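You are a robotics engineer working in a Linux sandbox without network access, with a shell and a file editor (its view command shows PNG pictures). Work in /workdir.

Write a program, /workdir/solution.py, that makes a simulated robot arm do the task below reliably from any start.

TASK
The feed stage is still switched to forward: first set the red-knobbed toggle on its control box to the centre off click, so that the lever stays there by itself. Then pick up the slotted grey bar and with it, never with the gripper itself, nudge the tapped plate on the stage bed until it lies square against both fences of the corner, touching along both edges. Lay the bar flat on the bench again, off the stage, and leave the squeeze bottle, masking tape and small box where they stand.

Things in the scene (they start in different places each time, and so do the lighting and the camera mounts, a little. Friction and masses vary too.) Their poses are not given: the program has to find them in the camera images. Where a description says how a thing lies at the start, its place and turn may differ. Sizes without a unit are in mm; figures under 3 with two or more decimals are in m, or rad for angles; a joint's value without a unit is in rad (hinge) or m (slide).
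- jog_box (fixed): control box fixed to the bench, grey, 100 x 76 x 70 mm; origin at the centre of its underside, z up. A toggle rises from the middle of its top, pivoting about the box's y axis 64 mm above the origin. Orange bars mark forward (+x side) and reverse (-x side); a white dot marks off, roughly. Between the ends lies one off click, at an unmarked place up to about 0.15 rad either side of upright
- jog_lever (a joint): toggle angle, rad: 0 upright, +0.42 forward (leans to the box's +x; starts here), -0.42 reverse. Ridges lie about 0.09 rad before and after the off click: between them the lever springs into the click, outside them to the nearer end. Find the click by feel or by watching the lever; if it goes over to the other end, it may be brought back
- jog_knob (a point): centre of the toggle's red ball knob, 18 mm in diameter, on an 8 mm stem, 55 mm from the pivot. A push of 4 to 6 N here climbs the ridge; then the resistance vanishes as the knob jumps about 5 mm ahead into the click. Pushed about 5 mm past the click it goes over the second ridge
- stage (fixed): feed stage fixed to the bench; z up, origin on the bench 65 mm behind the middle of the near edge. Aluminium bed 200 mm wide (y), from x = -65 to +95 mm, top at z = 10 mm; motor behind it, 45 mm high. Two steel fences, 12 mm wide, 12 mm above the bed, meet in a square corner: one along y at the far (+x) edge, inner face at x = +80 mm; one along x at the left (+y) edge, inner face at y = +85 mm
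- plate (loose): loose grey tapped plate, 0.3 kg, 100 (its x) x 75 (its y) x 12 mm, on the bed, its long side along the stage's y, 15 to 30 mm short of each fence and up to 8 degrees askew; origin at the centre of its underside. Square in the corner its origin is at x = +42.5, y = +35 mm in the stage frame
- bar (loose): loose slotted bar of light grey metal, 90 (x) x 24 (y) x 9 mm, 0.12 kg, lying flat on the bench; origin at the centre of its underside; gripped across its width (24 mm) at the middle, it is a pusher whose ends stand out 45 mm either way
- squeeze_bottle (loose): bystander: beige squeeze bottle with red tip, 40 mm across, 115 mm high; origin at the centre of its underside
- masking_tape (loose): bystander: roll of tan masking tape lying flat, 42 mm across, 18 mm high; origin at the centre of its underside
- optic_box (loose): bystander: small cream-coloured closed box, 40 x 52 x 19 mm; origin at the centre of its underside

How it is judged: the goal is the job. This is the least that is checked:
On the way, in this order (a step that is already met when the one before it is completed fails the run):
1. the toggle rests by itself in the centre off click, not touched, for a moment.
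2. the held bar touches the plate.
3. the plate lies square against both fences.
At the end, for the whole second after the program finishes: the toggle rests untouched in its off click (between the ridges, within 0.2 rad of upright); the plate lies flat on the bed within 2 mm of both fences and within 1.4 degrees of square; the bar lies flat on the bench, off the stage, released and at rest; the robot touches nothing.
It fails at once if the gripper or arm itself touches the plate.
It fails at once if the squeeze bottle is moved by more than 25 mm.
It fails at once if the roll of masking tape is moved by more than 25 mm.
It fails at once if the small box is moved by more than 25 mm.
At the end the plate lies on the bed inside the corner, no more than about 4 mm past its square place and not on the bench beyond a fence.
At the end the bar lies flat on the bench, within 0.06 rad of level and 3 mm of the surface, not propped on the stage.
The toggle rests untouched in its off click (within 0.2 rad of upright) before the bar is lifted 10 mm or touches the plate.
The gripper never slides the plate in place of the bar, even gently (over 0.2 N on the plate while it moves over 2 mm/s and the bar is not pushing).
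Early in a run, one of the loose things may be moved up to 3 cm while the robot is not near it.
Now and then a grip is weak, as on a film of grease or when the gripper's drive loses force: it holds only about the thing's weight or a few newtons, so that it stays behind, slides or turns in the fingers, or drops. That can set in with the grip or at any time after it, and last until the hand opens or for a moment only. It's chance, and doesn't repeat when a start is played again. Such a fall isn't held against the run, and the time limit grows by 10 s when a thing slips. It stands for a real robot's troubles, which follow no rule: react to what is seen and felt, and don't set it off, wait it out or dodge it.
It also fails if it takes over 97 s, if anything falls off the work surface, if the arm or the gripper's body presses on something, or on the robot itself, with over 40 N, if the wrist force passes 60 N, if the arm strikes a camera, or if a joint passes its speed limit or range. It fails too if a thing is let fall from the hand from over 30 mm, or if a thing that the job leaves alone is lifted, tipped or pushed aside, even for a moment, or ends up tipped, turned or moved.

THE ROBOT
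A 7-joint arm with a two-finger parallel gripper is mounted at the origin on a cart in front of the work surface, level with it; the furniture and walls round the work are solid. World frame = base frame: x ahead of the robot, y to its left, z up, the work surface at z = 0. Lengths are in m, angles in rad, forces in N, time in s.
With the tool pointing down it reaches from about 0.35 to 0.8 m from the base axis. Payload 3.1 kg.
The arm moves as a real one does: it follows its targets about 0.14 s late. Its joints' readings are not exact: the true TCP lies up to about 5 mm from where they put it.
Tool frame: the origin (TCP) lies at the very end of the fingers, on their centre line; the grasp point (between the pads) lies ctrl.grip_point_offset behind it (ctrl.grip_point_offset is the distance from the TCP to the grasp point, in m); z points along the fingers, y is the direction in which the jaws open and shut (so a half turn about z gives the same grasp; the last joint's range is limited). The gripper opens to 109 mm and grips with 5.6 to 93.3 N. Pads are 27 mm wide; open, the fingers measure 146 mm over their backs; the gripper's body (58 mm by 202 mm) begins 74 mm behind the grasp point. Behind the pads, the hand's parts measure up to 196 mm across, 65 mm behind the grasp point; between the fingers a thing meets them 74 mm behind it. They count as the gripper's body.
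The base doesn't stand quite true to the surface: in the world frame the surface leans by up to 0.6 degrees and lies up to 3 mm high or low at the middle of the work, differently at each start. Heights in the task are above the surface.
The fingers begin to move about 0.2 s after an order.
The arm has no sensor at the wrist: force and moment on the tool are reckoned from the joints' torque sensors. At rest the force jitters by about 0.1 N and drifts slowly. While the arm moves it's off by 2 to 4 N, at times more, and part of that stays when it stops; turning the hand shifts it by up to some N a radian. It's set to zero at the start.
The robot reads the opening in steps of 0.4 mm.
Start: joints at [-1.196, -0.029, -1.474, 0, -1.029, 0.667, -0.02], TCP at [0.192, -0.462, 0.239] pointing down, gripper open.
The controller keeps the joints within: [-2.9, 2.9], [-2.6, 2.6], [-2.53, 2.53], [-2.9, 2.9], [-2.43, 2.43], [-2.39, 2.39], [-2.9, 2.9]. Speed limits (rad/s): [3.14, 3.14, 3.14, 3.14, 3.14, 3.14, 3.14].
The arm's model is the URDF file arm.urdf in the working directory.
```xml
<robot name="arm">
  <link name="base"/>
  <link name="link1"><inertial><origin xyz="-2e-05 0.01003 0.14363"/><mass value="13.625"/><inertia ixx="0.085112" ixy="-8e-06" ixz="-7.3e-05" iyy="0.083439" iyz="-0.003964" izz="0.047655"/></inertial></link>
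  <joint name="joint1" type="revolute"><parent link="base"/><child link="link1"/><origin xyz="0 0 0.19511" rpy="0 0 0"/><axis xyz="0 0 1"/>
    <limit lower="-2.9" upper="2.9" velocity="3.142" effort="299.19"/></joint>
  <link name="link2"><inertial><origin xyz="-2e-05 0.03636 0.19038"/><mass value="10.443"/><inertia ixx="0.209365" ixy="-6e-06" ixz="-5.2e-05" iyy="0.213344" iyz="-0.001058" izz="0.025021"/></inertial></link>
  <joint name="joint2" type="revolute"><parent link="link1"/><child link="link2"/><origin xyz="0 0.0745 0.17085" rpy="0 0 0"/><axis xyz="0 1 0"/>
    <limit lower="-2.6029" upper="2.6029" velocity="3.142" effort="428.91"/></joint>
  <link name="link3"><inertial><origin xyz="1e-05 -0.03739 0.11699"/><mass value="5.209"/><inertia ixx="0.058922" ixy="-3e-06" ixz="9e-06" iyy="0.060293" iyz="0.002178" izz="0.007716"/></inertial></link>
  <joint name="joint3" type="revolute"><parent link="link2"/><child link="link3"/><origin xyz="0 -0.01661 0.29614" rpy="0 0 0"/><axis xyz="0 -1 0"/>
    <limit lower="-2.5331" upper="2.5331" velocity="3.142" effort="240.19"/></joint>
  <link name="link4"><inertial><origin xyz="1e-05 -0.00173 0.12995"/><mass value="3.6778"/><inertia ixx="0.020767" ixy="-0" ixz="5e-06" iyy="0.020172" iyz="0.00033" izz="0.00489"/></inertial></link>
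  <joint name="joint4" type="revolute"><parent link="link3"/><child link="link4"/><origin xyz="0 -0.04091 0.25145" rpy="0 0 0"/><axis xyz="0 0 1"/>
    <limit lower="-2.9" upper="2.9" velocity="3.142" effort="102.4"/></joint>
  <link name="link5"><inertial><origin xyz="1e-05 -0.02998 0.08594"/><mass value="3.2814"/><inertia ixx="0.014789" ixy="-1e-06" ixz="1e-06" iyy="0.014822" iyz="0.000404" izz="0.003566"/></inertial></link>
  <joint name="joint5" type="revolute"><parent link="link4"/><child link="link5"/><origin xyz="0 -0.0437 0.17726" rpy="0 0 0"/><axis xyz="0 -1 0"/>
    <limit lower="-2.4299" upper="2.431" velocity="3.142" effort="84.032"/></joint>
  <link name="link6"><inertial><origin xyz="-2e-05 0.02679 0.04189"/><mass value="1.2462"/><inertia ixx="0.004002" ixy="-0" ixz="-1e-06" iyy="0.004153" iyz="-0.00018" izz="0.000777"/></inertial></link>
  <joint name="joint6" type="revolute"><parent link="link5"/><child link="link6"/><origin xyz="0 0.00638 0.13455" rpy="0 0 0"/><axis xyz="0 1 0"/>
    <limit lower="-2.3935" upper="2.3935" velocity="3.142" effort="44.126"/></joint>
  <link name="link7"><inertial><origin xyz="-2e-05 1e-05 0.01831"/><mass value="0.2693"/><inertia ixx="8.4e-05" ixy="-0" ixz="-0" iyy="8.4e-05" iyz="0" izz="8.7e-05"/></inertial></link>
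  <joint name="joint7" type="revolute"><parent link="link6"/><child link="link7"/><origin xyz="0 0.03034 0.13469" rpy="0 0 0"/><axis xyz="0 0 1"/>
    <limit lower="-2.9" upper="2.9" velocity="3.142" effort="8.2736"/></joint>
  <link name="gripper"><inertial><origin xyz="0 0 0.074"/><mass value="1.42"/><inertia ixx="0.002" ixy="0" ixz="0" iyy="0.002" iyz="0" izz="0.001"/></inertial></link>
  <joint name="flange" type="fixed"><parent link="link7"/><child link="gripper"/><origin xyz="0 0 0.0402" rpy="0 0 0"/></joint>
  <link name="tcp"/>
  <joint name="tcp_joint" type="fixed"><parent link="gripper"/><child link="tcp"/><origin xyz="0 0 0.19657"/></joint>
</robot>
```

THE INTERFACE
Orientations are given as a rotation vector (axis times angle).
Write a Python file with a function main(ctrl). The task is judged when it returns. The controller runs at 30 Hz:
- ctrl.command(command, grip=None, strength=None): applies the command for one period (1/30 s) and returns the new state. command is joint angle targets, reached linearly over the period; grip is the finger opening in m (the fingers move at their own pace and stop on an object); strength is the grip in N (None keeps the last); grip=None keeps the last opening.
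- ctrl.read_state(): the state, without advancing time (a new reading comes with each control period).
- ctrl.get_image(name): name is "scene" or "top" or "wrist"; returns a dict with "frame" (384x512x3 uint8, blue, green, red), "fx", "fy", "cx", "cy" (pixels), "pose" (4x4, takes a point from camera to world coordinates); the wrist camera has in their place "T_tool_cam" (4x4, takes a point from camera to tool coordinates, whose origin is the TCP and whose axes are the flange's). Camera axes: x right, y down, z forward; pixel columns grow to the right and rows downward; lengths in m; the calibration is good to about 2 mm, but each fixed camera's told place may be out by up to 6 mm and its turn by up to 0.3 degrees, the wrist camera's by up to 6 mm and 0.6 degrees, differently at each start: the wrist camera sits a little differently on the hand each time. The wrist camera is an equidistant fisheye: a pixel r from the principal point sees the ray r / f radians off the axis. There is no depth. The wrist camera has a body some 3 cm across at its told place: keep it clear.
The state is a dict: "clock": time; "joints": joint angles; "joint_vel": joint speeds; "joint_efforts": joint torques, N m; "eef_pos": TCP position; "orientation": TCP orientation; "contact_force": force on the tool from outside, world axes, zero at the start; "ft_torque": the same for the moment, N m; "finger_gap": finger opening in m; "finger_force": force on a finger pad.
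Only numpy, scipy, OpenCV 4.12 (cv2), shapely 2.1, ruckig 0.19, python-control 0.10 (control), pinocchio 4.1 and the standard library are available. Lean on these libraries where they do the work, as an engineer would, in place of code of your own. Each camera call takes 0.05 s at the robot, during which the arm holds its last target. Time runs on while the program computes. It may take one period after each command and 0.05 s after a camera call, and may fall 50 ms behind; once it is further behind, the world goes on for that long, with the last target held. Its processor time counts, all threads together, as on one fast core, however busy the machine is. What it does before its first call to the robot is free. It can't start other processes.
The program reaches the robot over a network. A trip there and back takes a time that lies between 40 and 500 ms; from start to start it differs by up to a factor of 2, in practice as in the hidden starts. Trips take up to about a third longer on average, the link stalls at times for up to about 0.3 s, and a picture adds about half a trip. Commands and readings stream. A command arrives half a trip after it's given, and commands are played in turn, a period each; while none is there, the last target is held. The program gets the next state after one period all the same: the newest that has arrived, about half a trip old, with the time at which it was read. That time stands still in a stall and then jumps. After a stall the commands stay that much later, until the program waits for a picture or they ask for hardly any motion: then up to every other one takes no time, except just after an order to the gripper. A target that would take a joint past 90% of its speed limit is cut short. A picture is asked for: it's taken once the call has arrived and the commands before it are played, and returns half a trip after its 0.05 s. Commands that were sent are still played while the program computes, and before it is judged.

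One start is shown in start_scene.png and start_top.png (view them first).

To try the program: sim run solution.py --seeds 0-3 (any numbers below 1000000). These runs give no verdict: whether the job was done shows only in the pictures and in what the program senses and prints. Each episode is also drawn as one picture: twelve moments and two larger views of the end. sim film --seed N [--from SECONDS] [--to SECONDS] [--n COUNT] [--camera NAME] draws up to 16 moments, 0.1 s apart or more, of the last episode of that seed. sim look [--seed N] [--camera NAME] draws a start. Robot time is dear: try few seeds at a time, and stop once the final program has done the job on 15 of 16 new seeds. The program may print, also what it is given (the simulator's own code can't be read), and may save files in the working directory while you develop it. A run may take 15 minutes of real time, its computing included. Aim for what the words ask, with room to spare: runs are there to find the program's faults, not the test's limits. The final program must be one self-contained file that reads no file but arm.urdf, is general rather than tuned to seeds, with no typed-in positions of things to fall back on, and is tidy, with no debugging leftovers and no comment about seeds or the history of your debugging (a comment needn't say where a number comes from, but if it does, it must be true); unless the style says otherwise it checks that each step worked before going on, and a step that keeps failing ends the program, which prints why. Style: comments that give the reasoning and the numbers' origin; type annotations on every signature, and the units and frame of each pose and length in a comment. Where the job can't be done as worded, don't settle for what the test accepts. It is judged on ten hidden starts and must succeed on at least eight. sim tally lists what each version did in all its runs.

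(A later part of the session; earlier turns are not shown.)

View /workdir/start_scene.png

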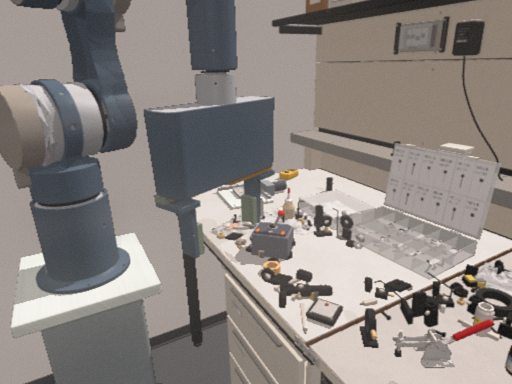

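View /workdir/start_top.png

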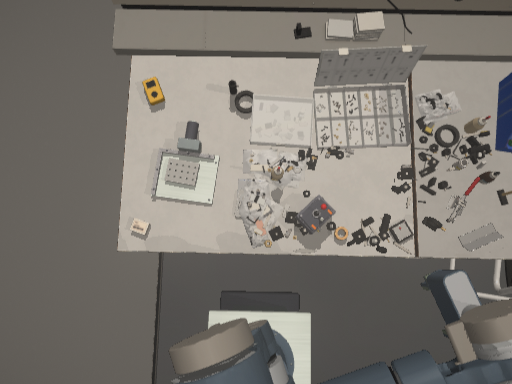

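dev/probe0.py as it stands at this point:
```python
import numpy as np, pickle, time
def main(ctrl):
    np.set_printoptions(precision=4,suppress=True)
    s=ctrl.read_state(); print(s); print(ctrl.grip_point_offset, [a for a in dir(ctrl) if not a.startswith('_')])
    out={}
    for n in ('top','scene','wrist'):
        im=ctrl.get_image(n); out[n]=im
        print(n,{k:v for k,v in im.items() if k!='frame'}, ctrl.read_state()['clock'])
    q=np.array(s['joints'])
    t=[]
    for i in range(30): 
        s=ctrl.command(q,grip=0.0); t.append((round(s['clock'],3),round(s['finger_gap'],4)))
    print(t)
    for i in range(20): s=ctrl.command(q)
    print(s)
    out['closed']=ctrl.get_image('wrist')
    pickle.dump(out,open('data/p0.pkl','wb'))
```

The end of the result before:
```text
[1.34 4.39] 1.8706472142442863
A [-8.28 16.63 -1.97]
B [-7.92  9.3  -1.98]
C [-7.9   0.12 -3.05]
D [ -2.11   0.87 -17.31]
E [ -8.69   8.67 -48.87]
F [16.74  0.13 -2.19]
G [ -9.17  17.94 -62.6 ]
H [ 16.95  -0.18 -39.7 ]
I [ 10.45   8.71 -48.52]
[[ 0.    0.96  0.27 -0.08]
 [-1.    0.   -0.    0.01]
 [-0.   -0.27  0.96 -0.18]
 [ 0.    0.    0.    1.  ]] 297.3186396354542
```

```bash
cd /workdir; cat > dev/vis.py <<'E'
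from __future__ import annotations

from dataclasses import dataclass
from typing import Any, Sequence

import cv2
import numpy as np

Array = np.ndarray
MM = 1e-3
cv2.setNumThreads(1)

def rot_z(yaw: float) -> Array:
    c, s = np.cos(yaw), np.sin(yaw)
    return np.array([[c, -s, 0.0], [s, c, 0.0], [0.0, 0.0, 1.0]])

def to_world(pose: Array, points: Any) -> Array:
    return np.asarray(points, float) @ rot_z(pose[3]).T + pose[:3]

def to_local(pose: Array, points: Any) -> Array:
    return (np.asarray(points, float) - pose[:3]) @ rot_z(pose[3])

def matrix(pose):
    out = np.eye(4); out[:3, :3], out[:3, 3] = rot_z(pose[3]), pose[:3]
    return out

@dataclass
class Outline:
    points: Array
    tangents: Array
    sign: Array

    def __add__(self, other: Outline) -> Outline:
        return Outline(np.vstack([self.points, other.points]), np.vstack([self.tangents, other.tangents]),
                       np.r_[self.sign, other.sign])

def line(corners, sign: int = 0, step: float = 2.0) -> Outline:
    points, tangents = [], []
    corners = np.asarray(corners, float)
    for a, b in zip(corners[:-1], corners[1:]):
        length = np.linalg.norm(b - a)
        count = max(1, round(length / step))
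        points += [a + (b - a) * (i + 0.5) / count for i in range(count)]
        tangents += [(b - a) / length] * count
    return Outline(np.array(points) * MM, np.array(tangents), np.full(len(points), float(sign)))

def circle(x, y, z, radius, sign=0, span=(0.0, 2*np.pi), step=2.0) -> Outline:
    angles = np.linspace(*span, max(4, round(radius * (span[1] - span[0]) / step)) + 1)
    return line(np.c_[x + radius * np.cos(angles), y + radius * np.sin(angles), np.full_like(angles, z)], sign, np.inf)

def rectangle(x0, x1, y0, y1, z, sign=0):
    return line([(x0, y0, z), (x1, y0, z), (x1, y1, z), (x0, y1, z), (x0, y0, z)], sign)

def oval(half_length, radius, z):
    c = half_length - radius
    return (line([(-c, -radius, z), (c, -radius, z)]) + circle(c, 0, z, radius, 0, (-np.pi/2, np.pi/2))
            + line([(c, radius, z), (-c, radius, z)]) + circle(-c, 0, z, radius, 0, (np.pi/2, 1.5*np.pi)))

def join(parts):
    return sum(parts[1:], parts[0])

BAR = oval(45, 12, 9) + oval(29, 4, 9)
PLATE = join([rectangle(-37.5, 37.5, -50, 50, 12)] + [circle(x, y, 12, 3.2) for x in (-20, 0, 20) for y in (-40, -20, 0, 20, 40)])
FENCES = join([line([(80, -85, 22), (80, 85, 22), (-60, 85, 22)]), line([(92, -85, 22), (92, 97, 22), (-60, 97, 22)]),
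               line([(-65, 85, 10), (-65, -100, 10), (95, -100, 10)])]
              + [circle(x, y, 22.5, 3.6, -1, step=1.0) for x, y in ((86, -70), (86, 0), (86, 70), (20, 91), (-45, 91))]
              + [circle(x, y, 10.5, 3.3, -1, step=1.0) for x, y in ((-55, -90), (70, -93))])
STAGE = FENCES + rectangle(95, 130, -35, 35, 45, -1) + line([(130, -18, 25), (192, -18, 25), (192, 18, 25), (130, 18, 25)], -1, 1.0)
BOX = join([circle(0, 0, 71, 13, 1), circle(0, 0, 71, 8.5, -1), circle(0, -23.5, 70, 5.3, 1), circle(-38, 28, 70, 3.5, 1), circle(38, 28, 70, 3.5, 1),
            rectangle(-37.5, -30.5, -32, -15, 70, 1), rectangle(30.5, 37.5, -32, -15, 70, 1), rectangle(-44, 44, -33, 33, 70)])

def finger_outline(gap):
    parts = []
    for side in (1, -1):
        for chain in ([(13.6, 17.9, 60), (12.7, 16.6, 0), (12.3, 0, 0)], [(12.3, 9.3, 0), (13.1, 8.7, 46.5), (-6, 8.7, 46.5)], [(-12.4, 0, 0), (-12.5, 0, 35)]):
            parts.append(line([(x, side * (gap / MM / 2 + y), z) for x, y, z in chain], step=1.5))
    return join(parts)

@dataclass
class View:
    frame: Array
    focal: Array
    centre: Array
    pose: Array
    fisheye: bool
    clear: Array

    def project(self, points):
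        cam = (points - self.pose[:3, 3]) @ self.pose[:3, :3]
        if self.fisheye:
            radius = np.hypot(cam[..., 0], cam[..., 1]) + 1e-12
            scale = np.arctan2(radius, cam[..., 2]) / radius
        else:
            scale = 1 / cam[..., 2]
        return self.centre + self.focal * cam[..., :2] * scale[..., None]

    def ray(self, pixel):
        xy = (np.asarray(pixel) - self.centre) / self.focal
        r = np.linalg.norm(xy)
        cam = np.r_[xy * np.sinc(r / np.pi), np.cos(r)] if self.fisheye else np.r_[xy, 1] / np.hypot(r, 1)
        return self.pose[:3, :3] @ cam

    def onto(self, points, z):
        eye = self.pose[:3, 3]
        return eye + (points - eye) * (z - eye[2]) / (points[..., 2:] - eye[2])

def sample(image, pixels):
    return cv2.remap(image, pixels.astype(np.float32), None, cv2.INTER_LINEAR)

def search(view, outline, guess, reach, turn, cell, blur=0.8, floor=0.012):
    level = guess[2] + np.median(outline.points[:, 2])
    size = np.hypot(*outline.points[:, :2].T).max()
    n_reach = int(np.ceil(reach / cell))
    yaws = guess[3] + np.linspace(-turn, turn, 2 * int(np.ceil(turn * size / (2.0 * cell))) + 1)
    def flatten(yaw):
        pose = np.r_[guess[:3], yaw]
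        flat = view.onto(to_world(pose, outline.points), level)[:, :2]
        ahead = view.onto(to_world(pose, outline.points + MM * outline.tangents), level)[:, :2] - flat
        return (flat - guess[:2]) / cell, 1j * np.exp(1j * np.arctan2(ahead[:, 1], ahead[:, 0]))
    flats = [flatten(yaw) for yaw in yaws]
    low = np.floor(np.min([f.min(0) for f, _ in flats], 0)).astype(int) - 1
    high = np.ceil(np.max([f.max(0) for f, _ in flats], 0)).astype(int) + 1
    xs, ys = (guess[i] + cell * np.arange(low[i] - n_reach, high[i] + n_reach + 1) for i in (0, 1))
    pixels = view.project(np.dstack([*np.meshgrid(xs, ys), np.full((len(ys), len(xs)), level)]))
    image = cv2.GaussianBlur(np.log(sample(view.frame, pixels) + 10), (0, 0), 0.7)
    gradient = (cv2.Sobel(image, -1, 1, 0) + 1j * cv2.Sobel(image, -1, 0, 1)) / 8
    energy = (np.abs(gradient) ** 2).mean(2) + floor ** 2
    clear = cv2.erode(sample(view.clear, pixels), np.ones((5, 5), np.uint8))
    signed, unsigned = clear * gradient.mean(2) / np.sqrt(energy), clear * (gradient ** 2).mean(2) / energy
    field = cv2.GaussianBlur(np.dstack([signed.real, signed.imag, unsigned.real, unsigned.imag]).astype(np.float32), (0, 0), blur)
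    scores = []
    for flat, normal in flats:
        a, b = outline.sign * normal, (outline.sign == 0) * normal ** 2
        template = np.zeros((*(high - low + 1)[::-1], 4), np.float32)
        col, row = np.rint(flat - low).astype(int).T
        np.add.at(template, (row, col), np.c_[a.real, a.imag, b.real, b.imag] / len(flat))
        scores.append(cv2.matchTemplate(field, template, cv2.TM_CCORR))
    scores = np.array(scores)
    best, turn_index = scores.max(0), scores.argmax(0)
    found = []
    for _ in range(12):
        row, col = np.unravel_index(best.argmax(), best.shape)
        if best[row, col] <= 0: break
        found.append((np.array([guess[0] + (col - n_reach) * cell, guess[1] + (row - n_reach) * cell, guess[2], yaws[turn_index[row, col]]]), float(best[row, col])))
        cv2.circle(best, (int(col), int(row)), int(0.025 / cell), 0, -1)
    return found

def refine(view, outline, guess, height_sigma, spans=(3.0, 2.5, 2.0, 1.5, 1.5)):
    pose = guess.copy()
    prior = 0.7 / np.array([0.02, 0.02, height_sigma, 0.3])
    for span in spans:
        pixels = view.project(to_world(pose, outline.points))
        ahead = view.project(to_world(pose, outline.points + MM * outline.tangents)) - pixels
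        normals = np.c_[ahead[:, 1], -ahead[:, 0]] / np.linalg.norm(ahead, axis=1, keepdims=True)
        offsets = np.arange(-span - 1.0, span + 1.01, 0.25)
        probes = pixels[:, None] + offsets[:, None] * normals[:, None]
        visible = sample(view.clear, probes).min(1) > 0.5
        along = np.c_[-normals[:, 1], normals[:, 0]][:, None]
        profile = sum(sample(view.frame, probes + k * along) for k in (-0.7, 0, 0.7)) / 3
        slope = (profile[:, 6:] - profile[:, :-6]) / (1.5 * (profile.mean((1, 2), keepdims=True) + 10))
        strength = np.where(outline.sign[:, None] == 0, np.sqrt((slope ** 2).mean(2)), outline.sign[:, None] * slope.mean(2))
        inner, offsets = strength[:, 1:-1], offsets[4:-4]
        peak = (inner >= strength[:, :-2]) & (inner >= strength[:, 2:]) & (inner > 0)
        merit = peak * inner ** 2 / (inner ** 2 + 0.02 ** 2)
        pick = (merit * np.exp(-0.5 * (offsets / span) ** 2)).argmax(1)
        miss, weight = offsets[pick], visible * merit[np.arange(len(pick)), pick]
        jacobian = np.stack([((view.project(to_world(pose + 1e-5 * d, outline.points)) - pixels) * normals).sum(1) / 1e-5 for d in np.eye(4)], 1)
        change = np.zeros(4)
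        for _ in range(4):
            robust = weight / (1 + ((miss - jacobian @ change) / (span / 3)) ** 2)
            change = np.linalg.solve(jacobian.T * robust @ jacobian + np.diag(prior ** 2), jacobian.T @ (robust * miss) + prior ** 2 * (guess - pose))
        pose += change
    support = (weight * (np.abs(miss - jacobian @ change) < 0.8)).sum() / max(visible.sum(), 0.5 * len(visible))
    return pose, float(support)

def red_blobs(view):
    blue, green, red = cv2.split(view.frame)
    mask = (red > 1.7 * green + 8) & (red > 1.7 * blue + 8) & (green < 1.45 * blue + 8)
    count, _, stats, centres = cv2.connectedComponentsWithStats(mask.astype(np.uint8))
    return [(centres[i], int(stats[i, cv2.CC_STAT_AREA])) for i in range(1, count)]
E
cat > dev/ttop.py <<'E'
import sys,time,pickle; sys.path.insert(0,'dev')
from vis import *
np.set_printoptions(precision=3,suppress=True)
t=pickle.load(open('data/p0.pkl','rb'))['top']
def draw(img,v,o,p,col,s):
    for u in v.project(to_world(p,o.points)): cv2.circle(img,tuple(np.rint((u+.5)*s-.5).astype(int).tolist()),0,col,-1)
outs=[]
for s in range(30):
    f=cv2.imread(f'looks/top_{s}.png'); v=View(f.astype(np.float32),np.array([t['fx'],t['fy']]),np.array([t['cx'],t['cy']]),t['pose'],False,np.ones(f.shape[:2],np.float32))
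    t0=time.process_time(); st=search(v,STAGE,np.array([.57,0,0,0]),.45,.6,.004); t1=time.process_time()
    bx=search(v,BOX,np.array([.57,0,0,0]),.45,np.pi,.003); t2=time.process_time()
    br=search(v,BAR,np.array([.57,0,0,0]),.45,np.pi/2,.002); t3=time.process_time()
    br=[b for b in br if not (-.08<to_local(st[0][0],b[0][:3])[0]<.2 and abs(to_local(st[0][0],b[0][:3])[1])<.115) and .34<b[0][0]<.8]
    print(s,'stage',st[0][0],'%.2f %.2f'%(st[0][1],st[1][1]),'box',bx[0][0],'%.2f %.2f'%(bx[0][1],bx[1][1]),'bar',br[0][0],np.array([b[1] for b in br[:3]]),np.array([t1-t0,t2-t1,t3-t2]))
    img=cv2.resize(f,None,fx=1.5,fy=1.5); draw(img,v,STAGE,st[0][0],(255,0,0),1.5); draw(img,v,BOX,bx[0][0],(0,255,0),1.5)
    for b,c in zip(br[:2],[(0,0,255),(0,255,255)]): draw(img,v,BAR,b[0],c,1.5)
    for c,a in red_blobs(v): cv2.putText(img,str(a),tuple((c*1.5+5).astype(int).tolist()),0,.4,(255,0,255))
    outs.append(img[140:400,160:560])
cv2.imwrite('pics/m.png',np.vstack([np.hstack(outs[i:i+5]) for i in range(0,30,5)]))
E
python dev/ttop.py
```

View /workdir/pics/m.png

```text
0 stage [ 0.57   0.216  0.    -0.2  ] 0.49 0.36 box [ 0.564 -0.198  0.    -0.65 ] 0.49 0.42 bar [ 0.528 -0.176  0.     0.873] [0.595] [0.396 0.993 1.478]
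1 stage [0.658 0.216 0.    0.2  ] 0.49 0.39 box [ 0.504 -0.165  0.    -0.217] 0.44 0.40 bar [ 0.77  -0.138  0.     0.   ] [0.596 0.584] [0.256 0.965 1.507]
2 stage [ 0.614  0.28   0.    -0.16 ] 0.52 0.38 box [ 0.594 -0.213  0.    -0.325] 0.46 0.42 bar [ 0.554 -0.202  0.     1.222] [0.669 0.656] [0.253 0.952 1.502]
3 stage [0.646 0.22  0.    0.04 ] 0.51 0.37 box [ 0.558 -0.186  0.     0.433] 0.50 0.41 bar [ 0.754 -0.154  0.     0.   ] [0.579] [0.252 0.971 1.531]
4 stage [ 0.53   0.336  0.    -0.12 ] 0.51 0.36 box [ 0.507 -0.105  0.    -0.108] 0.48 0.42 bar [ 0.732 -0.138  0.     0.087] [0.615 0.602] [0.256 0.983 1.534]
5 stage [ 0.546  0.136  0.    -0.08 ] 0.41 0.37 box [ 0.432 -0.087  0.    -0.217] 0.47 0.41 bar [ 0.728 -0.144  0.     0.   ] [0.622] [0.262 0.954 1.541]
6 stage [ 0.57  0.2   0.   -0.04] 0.46 0.36 box [ 0.51  -0.195  0.     0.   ] 0.50 0.42 bar [ 0.52  -0.162  0.     0.087] [0.602 0.59 ] [0.267 0.999 1.56 ]
7 stage [ 0.646  0.312  0.    -0.08 ] 0.53 0.38 box [ 0.522 -0.204  0.    -0.65 ] 0.49 0.40 bar [ 0.764 -0.126  0.     0.   ] [0.633 0.622] [0.257 0.977 1.519]
8 stage [0.578 0.324 0.    0.16 ] 0.48 0.37 box [ 0.51  -0.243  0.    -0.325] 0.51 0.41 bar [ 0.47  -0.224  0.     1.309] [0.674 0.622] [0.253 0.979 1.543]
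9 stage [0.522 0.292 0.    0.12 ] 0.54 0.38 box [ 0.486 -0.18   0.    -0.217] 0.49 0.41 bar [ 0.734 -0.168  0.     0.   ] [0.617] [0.253 0.996 1.573]
10 stage [ 0.594  0.26   0.    -0.12 ] 0.51 0.38 box [ 0.486 -0.057  0.     0.325] 0.48 0.39 bar [ 0.774 -0.428  0.     0.087] [0.586] [0.267 1.003 1.564]
11 stage [ 0.618  0.228  0.    -0.16 ] 0.57 0.39 box [ 0.474 -0.156  0.    -0.325] 0.42 0.40 bar [ 0.49   0.182  0.    -1.571] [0.746] [0.266 0.998 1.57 ]
Traceback (most recent call last):
  File "/workdir/dev/ttop.py", line 14, in <module>
    print(s,'stage',st[0][0],'%.2f %.2f'%(st[0][1],st[1][1]),'box',bx[0][0],'%.2f %.2f'%(bx[0][1],bx[1][1]),'bar',br[0][0],np.array([b[1] for b in br[:3]]),np.array([t1-t0,t2-t1,t3-t2]))
                                                                                                                  ~~^^^
IndexError: list index out of range
```

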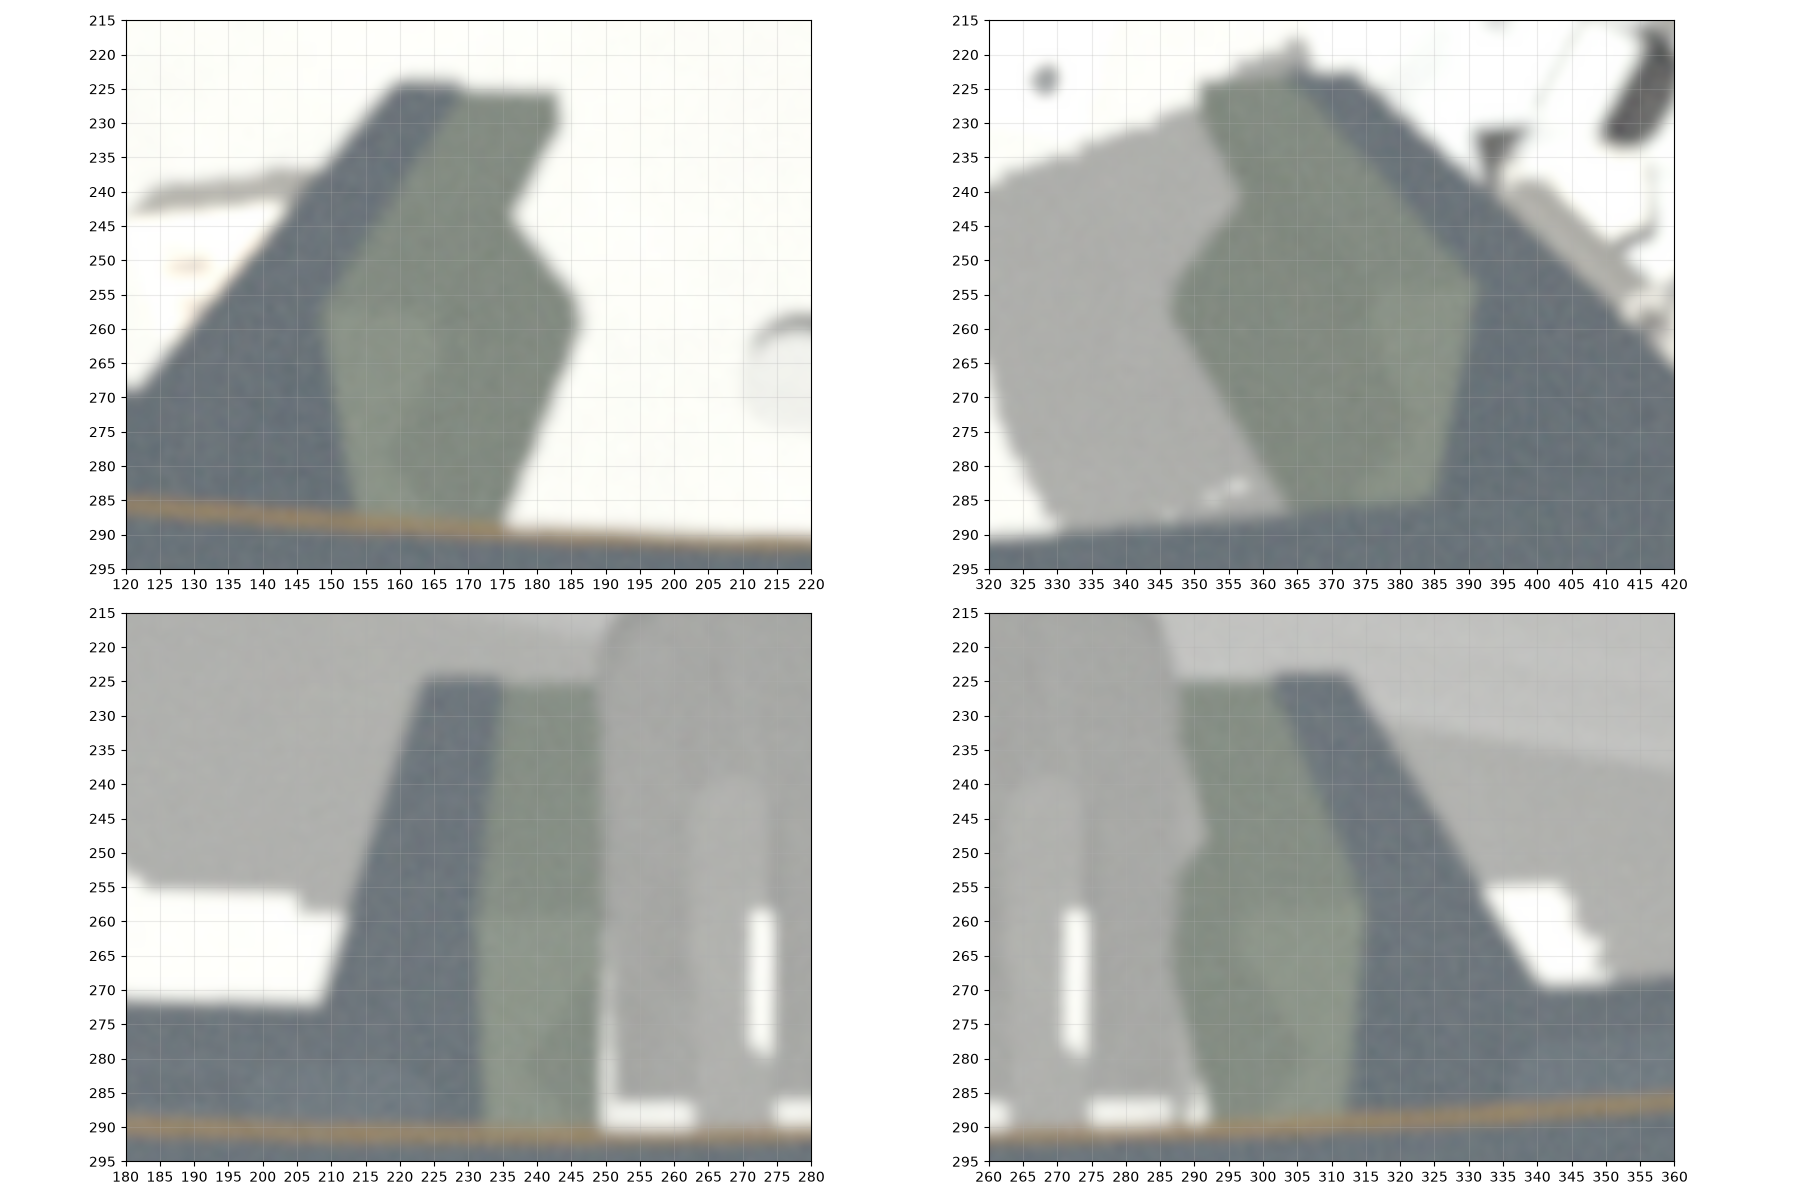

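```bash
cd /workdir; python - <<'E'
s=open('dev/vis.py').read()
a=s.index('def search('); b=s.index('def refine(')
s=s[:a]+'''def search(view, outline, guess, reach, turn, cell, blank=None, blur=0.8, floor=0.012, lam=0.6):
    level = guess[2] + np.median(outline.points[:, 2])
    edges = len(outline.points)
    points = outline.points if blank is None else np.vstack([outline.points, blank])
    size = np.hypot(*outline.points[:, :2].T).max()
    n_reach = int(np.ceil(reach / cell))
    yaws = guess[3] + np.linspace(-turn, turn, 2 * int(np.ceil(turn * size / (2.0 * cell))) + 1)
    def flatten(yaw):
        pose = np.r_[guess[:3], yaw]
        flat = view.onto(to_world(pose, points), level)[:, :2]
        ahead = view.onto(to_world(pose, outline.points + MM * outline.tangents), level)[:, :2] - flat[:edges]
        return (flat - guess[:2]) / cell, 1j * np.exp(1j * np.arctan2(ahead[:, 1], ahead[:, 0]))
    flats = [flatten(yaw) for yaw in yaws]
    low = np.floor(np.min([f.min(0) for f, _ in flats], 0)).astype(int) - 1
    high = np.ceil(np.max([f.max(0) for f, _ in flats], 0)).astype(int) + 1
    xs, ys = (guess[i] + cell * (low[i] - n_reach + np.arange(cv2.getOptimalDFTSize(high[i] - low[i] + 2 * n_reach + 1))) for i in (0, 1))
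    pixels = view.project(np.dstack([*np.meshgrid(xs, ys), np.full((len(ys), len(xs)), level)]))
    image = cv2.GaussianBlur(np.log(sample(view.frame, pixels) + 10), (0, 0), 0.7)
    gradient = (cv2.Sobel(image, -1, 1, 0) + 1j * cv2.Sobel(image, -1, 0, 1)) / 8
    energy = (np.abs(gradient) ** 2).mean(2) + floor ** 2
    clear = cv2.erode(sample(view.clear, pixels), np.ones((5, 5), np.uint8))
    signed, unsigned = clear * gradient.mean(2) / np.sqrt(energy), clear * (gradient ** 2).mean(2) / energy
    spectra = [fft.fft2(ndimage.gaussian_filter(field, blur)) for field in (signed, unsigned, np.abs(unsigned))]
    scores = []
    for flat, normal in flats:
        col, row = np.rint(flat - low).astype(int).T
        total = 0
        for spectrum, part, value in ((spectra[0], np.s_[:edges], outline.sign * normal / edges), (spectra[1], np.s_[:edges], (outline.sign == 0) * normal ** 2 / edges),
                                      (spectra[2], np.s_[edges:], np.full(len(flat) - edges, -lam / max(1, len(flat) - edges)))):
            if value.any():
                template = np.zeros(spectrum.shape, np.complex64)
                np.add.at(template, (row[part], col[part]), value)
                total = total + spectrum * fft.fft2(template).conj()
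        scores.append(fft.ifft2(total).real[:2 * n_reach + 1, :2 * n_reach + 1])
    scores = np.array(scores)
    best, turn_index = scores.max(0), scores.argmax(0)
    found = []
    for _ in range(12):
        row, col = np.unravel_index(best.argmax(), best.shape)
        if best[row, col] <= -1: break
        found.append((np.array([guess[0] + (col - n_reach) * cell, guess[1] + (row - n_reach) * cell, guess[2], yaws[turn_index[row, col]]]), float(best[row, col])))
        cv2.circle(best, (int(col), int(row)), int(0.025 / cell), -1, -1)
    return found

'''+s[b:]
s=s.replace('import numpy as np\n','import numpy as np\nfrom scipy import fft, ndimage\n')
s=s.replace('def finger_outline','''BAR_BLANK = (oval(53, 20, 9) + oval(59, 26, 9)).points
STAGE_BLANK = (line([(145, -30, 0), (205, -30, 0), (205, 30, 0), (145, 30, 0)]) + line([(110, -50, 0), (110, -90, 0)]) + line([(110, 50, 0), (110, 90, 0)]) + line([(-50, 70, 10), (-50, -70, 10), (65, -70, 10)])).points

def finger_outline''')
open('dev/vis.py','w').write(s)
s=open('dev/ttop.py').read()
s=s.replace(".45,.6,.004)",".4,.6,.004,STAGE_BLANK)").replace(".45,np.pi/2,.002)",".4,np.pi/2,.002,BAR_BLANK,lam=float(sys.argv[1]),floor=float(sys.argv[2]))")
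s=s.replace("bx=search(v,BOX,np.array([.57,0,0,0]),.45,np.pi,.003)","bx=sorted([search(v,BOX,np.r_[v.onto(v.pose[:3,3]+v.ray(c),.114)[:2],0,0],.03,np.pi,.002)[0] for c,a in red_blobs(v) if 10<a<70]+[(0,0)],key=lambda b:-b[1])")
s=s.replace("br[0][0],np","br[0][0] if br else 0,np")
open('dev/ttop.py','w').write(s)
E
python dev/ttop.py 0.7 0.012
```

View /workdir/pics/m.png

```text
0 stage [ 0.574  0.216  0.    -0.2  ] 0.28 0.27 box [ 0.564 -0.198  0.    -0.658] 0.61 0.00 bar 0 [] [0.085 0.025 0.202]
1 stage [0.266 0.252 0.    0.   ] 0.26 0.26 box [ 0.503 -0.166  0.    -0.219] 0.54 0.00 bar [ 0.37  -0.122  0.    -1.571] [0.359] [0.073 0.024 0.185]
2 stage [ 0.63   0.284  0.    -0.08 ] 0.31 0.26 box [ 0.595 -0.213  0.    -0.365] 0.54 0.00 bar [ 0.406  0.226  0.    -0.785] [0.553 0.451 0.36 ] [0.073 0.024 0.183]
3 stage [0.65 0.22 0.   0.04] 0.30 0.23 box [ 0.558 -0.185  0.     0.438] 0.62 0.00 bar [ 0.472  0.208  0.    -0.087] [0.404 0.38  0.302] [0.073 0.024 0.185]
4 stage [0.226 0.244 0.    0.04 ] 0.30 0.30 box [ 0.507 -0.107  0.    -0.073] 0.57 0.00 bar [ 0.512  0.132  0.    -0.96 ] [0.324] [0.074 0.024 0.184]
5 stage [0.25  0.236 0.    0.04 ] 0.27 0.22 box [ 0.432 -0.087  0.    -0.219] 0.53 0.00 bar [ 0.35  -0.128  0.    -1.484] [0.402 0.312 0.297] [0.072 0.024 0.192]
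6 stage [ 0.582  0.2    0.    -0.04 ] 0.28 0.28 box [ 0.509 -0.195  0.     0.   ] 0.56 0.00 bar [ 0.362 -0.118  0.    -1.571] [0.428 0.389 0.338] [0.074 0.025 0.182]
7 stage [ 0.646  0.312  0.    -0.08 ] 0.31 0.28 box [ 0.522 -0.204  0.    -0.584] 0.59 0.00 bar [ 0.366 -0.108  0.    -1.571] [0.439 0.349 0.338] [0.073 0.024 0.195]
8 stage [0.594 0.324 0.    0.2  ] 0.29 0.26 box [ 0.51  -0.243  0.    -0.365] 0.60 0.00 bar [ 0.35  -0.122  0.    -1.571] [0.462 0.329 0.311] [0.071 0.024 0.18 ]
9 stage [0.534 0.3   0.    0.08 ] 0.33 0.23 box [ 0.486 -0.181  0.    -0.219] 0.58 0.00 bar [ 0.554  0.144  0.    -0.262] [0.497 0.427 0.354] [0.073 0.024 0.18 ]
10 stage [ 0.598  0.26   0.    -0.12 ] 0.37 0.24 box [ 0.486 -0.055  0.     0.365] 0.54 0.00 bar [0.41  0.312 0.    0.785] [0.338 0.337 0.307] [0.072 0.024 0.181]
11 stage [0.234 0.244 0.    0.   ] 0.27 0.27 box [ 0.475 -0.157  0.    -0.292] 0.50 0.00 bar [ 0.484  0.174  0.    -1.571] [0.575 0.302] [0.071 0.025 0.181]
12 stage [ 0.654  0.264  0.    -0.12 ] 0.31 0.27 box [ 0.483 -0.117  0.     0.   ] 0.62 0.00 bar [ 0.35  -0.11   0.    -1.571] [0.395 0.301 0.292] [0.073 0.024 0.182]
13 stage [ 0.646  0.28   0.    -0.04 ] 0.28 0.27 box [ 0.609 -0.042  0.     0.877] 0.55 0.00 bar [ 0.508  0.162  0.    -1.396] [0.395 0.374] [0.074 0.024 0.176]
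14 stage [0.23  0.232 0.    0.   ] 0.23 0.23 box [ 0.494 -0.2    0.    -0.365] 0.61 0.00 bar [ 0.476  0.274  0.    -0.262] [0.381 0.278] [0.069 0.023 0.171]
15 stage [ 0.654  0.2    0.    -0.12 ] 0.30 0.27 box [ 0.508 -0.062  0.     0.438] 0.59 0.00 bar [ 0.35  -0.138  0.    -1.484] [0.447 0.371 0.328] [0.073 0.023 0.185]
16 stage [ 0.674  0.216  0.    -0.04 ] 0.33 0.29 box [ 0.596 -0.125  0.     0.146] 0.51 0.00 bar [ 0.36  -0.128  0.    -1.571] [0.482 0.349 0.342] [0.071 0.023 0.173]
17 stage [0.63 0.24 0.   0.  ] 0.31 0.27 box [ 0.49  -0.163  0.    -0.146] 0.58 0.00 bar [ 0.45   0.12   0.    -0.785] [0.404 0.393 0.302] [0.069 0.023 0.172]
18 stage [ 0.642  0.268  0.    -0.12 ] 0.29 0.22 box [ 0.588 -0.148  0.     0.073] 0.56 0.00 bar [ 0.47   0.242  0.    -0.611] [0.463 0.359 0.303] [0.07  0.023 0.174]
19 stage [ 0.614  0.256  0.    -0.16 ] 0.36 0.24 box [ 0.445 -0.1    0.     0.365] 0.52 0.00 bar [ 0.352 -0.132  0.    -1.571] [0.396 0.298 0.275] [0.07  0.023 0.174]
20 stage [0.254 0.256 0.    0.04 ] 0.30 0.21 box [ 0.499 -0.114  0.    -0.438] 0.57 0.21 bar [ 0.36  -0.104  0.    -1.571] [0.441 0.36  0.338] [0.069 0.046 0.186]
21 stage [ 0.63  0.22  0.   -0.16] 0.33 0.24 box [ 0.487 -0.058  0.     0.438] 0.57 0.00 bar [ 0.398  0.184  0.    -0.873] [0.341 0.305] [0.076 0.024 0.184]
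22 stage [0.618 0.216 0.    0.08 ] 0.28 0.28 box [ 0.433 -0.145  0.    -0.292] 0.55 0.00 bar [0.674 0.006 0.    1.484] [0.314] [0.074 0.025 0.182]
23 stage [ 0.658  0.208  0.    -0.12 ] 0.32 0.22 box [ 0.479 -0.066  0.    -0.073] 0.56 0.00 bar [ 0.49   0.212  0.    -0.436] [0.406 0.279 0.276] [0.072 0.024 0.196]
24 stage [0.266 0.228 0.    0.   ] 0.27 0.26 box [ 0.598 -0.079  0.     0.146] 0.50 0.00 bar [ 0.5    0.146  0.    -0.524] [0.546 0.437 0.324] [0.074 0.024 0.181]
25 stage [0.266 0.264 0.    0.   ] 0.24 0.23 box [ 0.609 -0.262  0.     0.146] 0.53 0.00 bar [ 0.592  0.172  0.    -1.571] [0.361 0.342 0.299] [0.072 0.024 0.177]
26 stage [0.646 0.212 0.    0.08 ] 0.31 0.26 box [ 0.576 -0.225  0.    -0.365] 0.58 0.00 bar [ 0.536 -0.212  0.     1.222] [0.474 0.47  0.412] [0.07  0.024 0.181]
27 stage [ 0.658  0.252  0.    -0.04 ] 0.27 0.24 box [ 0.571 -0.161  0.     0.   ] 0.62 0.00 bar [ 0.462  0.29   0.    -1.222] [0.452 0.393 0.314] [0.074 0.025 0.18 ]
28 stage [ 0.666  0.232  0.    -0.16 ] 0.28 0.28 box [ 0.526 -0.227  0.     0.219] 0.56 0.00 bar [0.54  0.236 0.    1.222] [0.457 0.402 0.359] [0.072 0.024 0.179]
29 stage [ 0.57   0.272  0.    -0.12 ] 0.30 0.25 box [ 0.455 -0.137  0.    -0.804] 0.56 0.00 bar [0.684 0.026 0.    1.484] [0.308] [0.071 0.024 0.18 ]
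```

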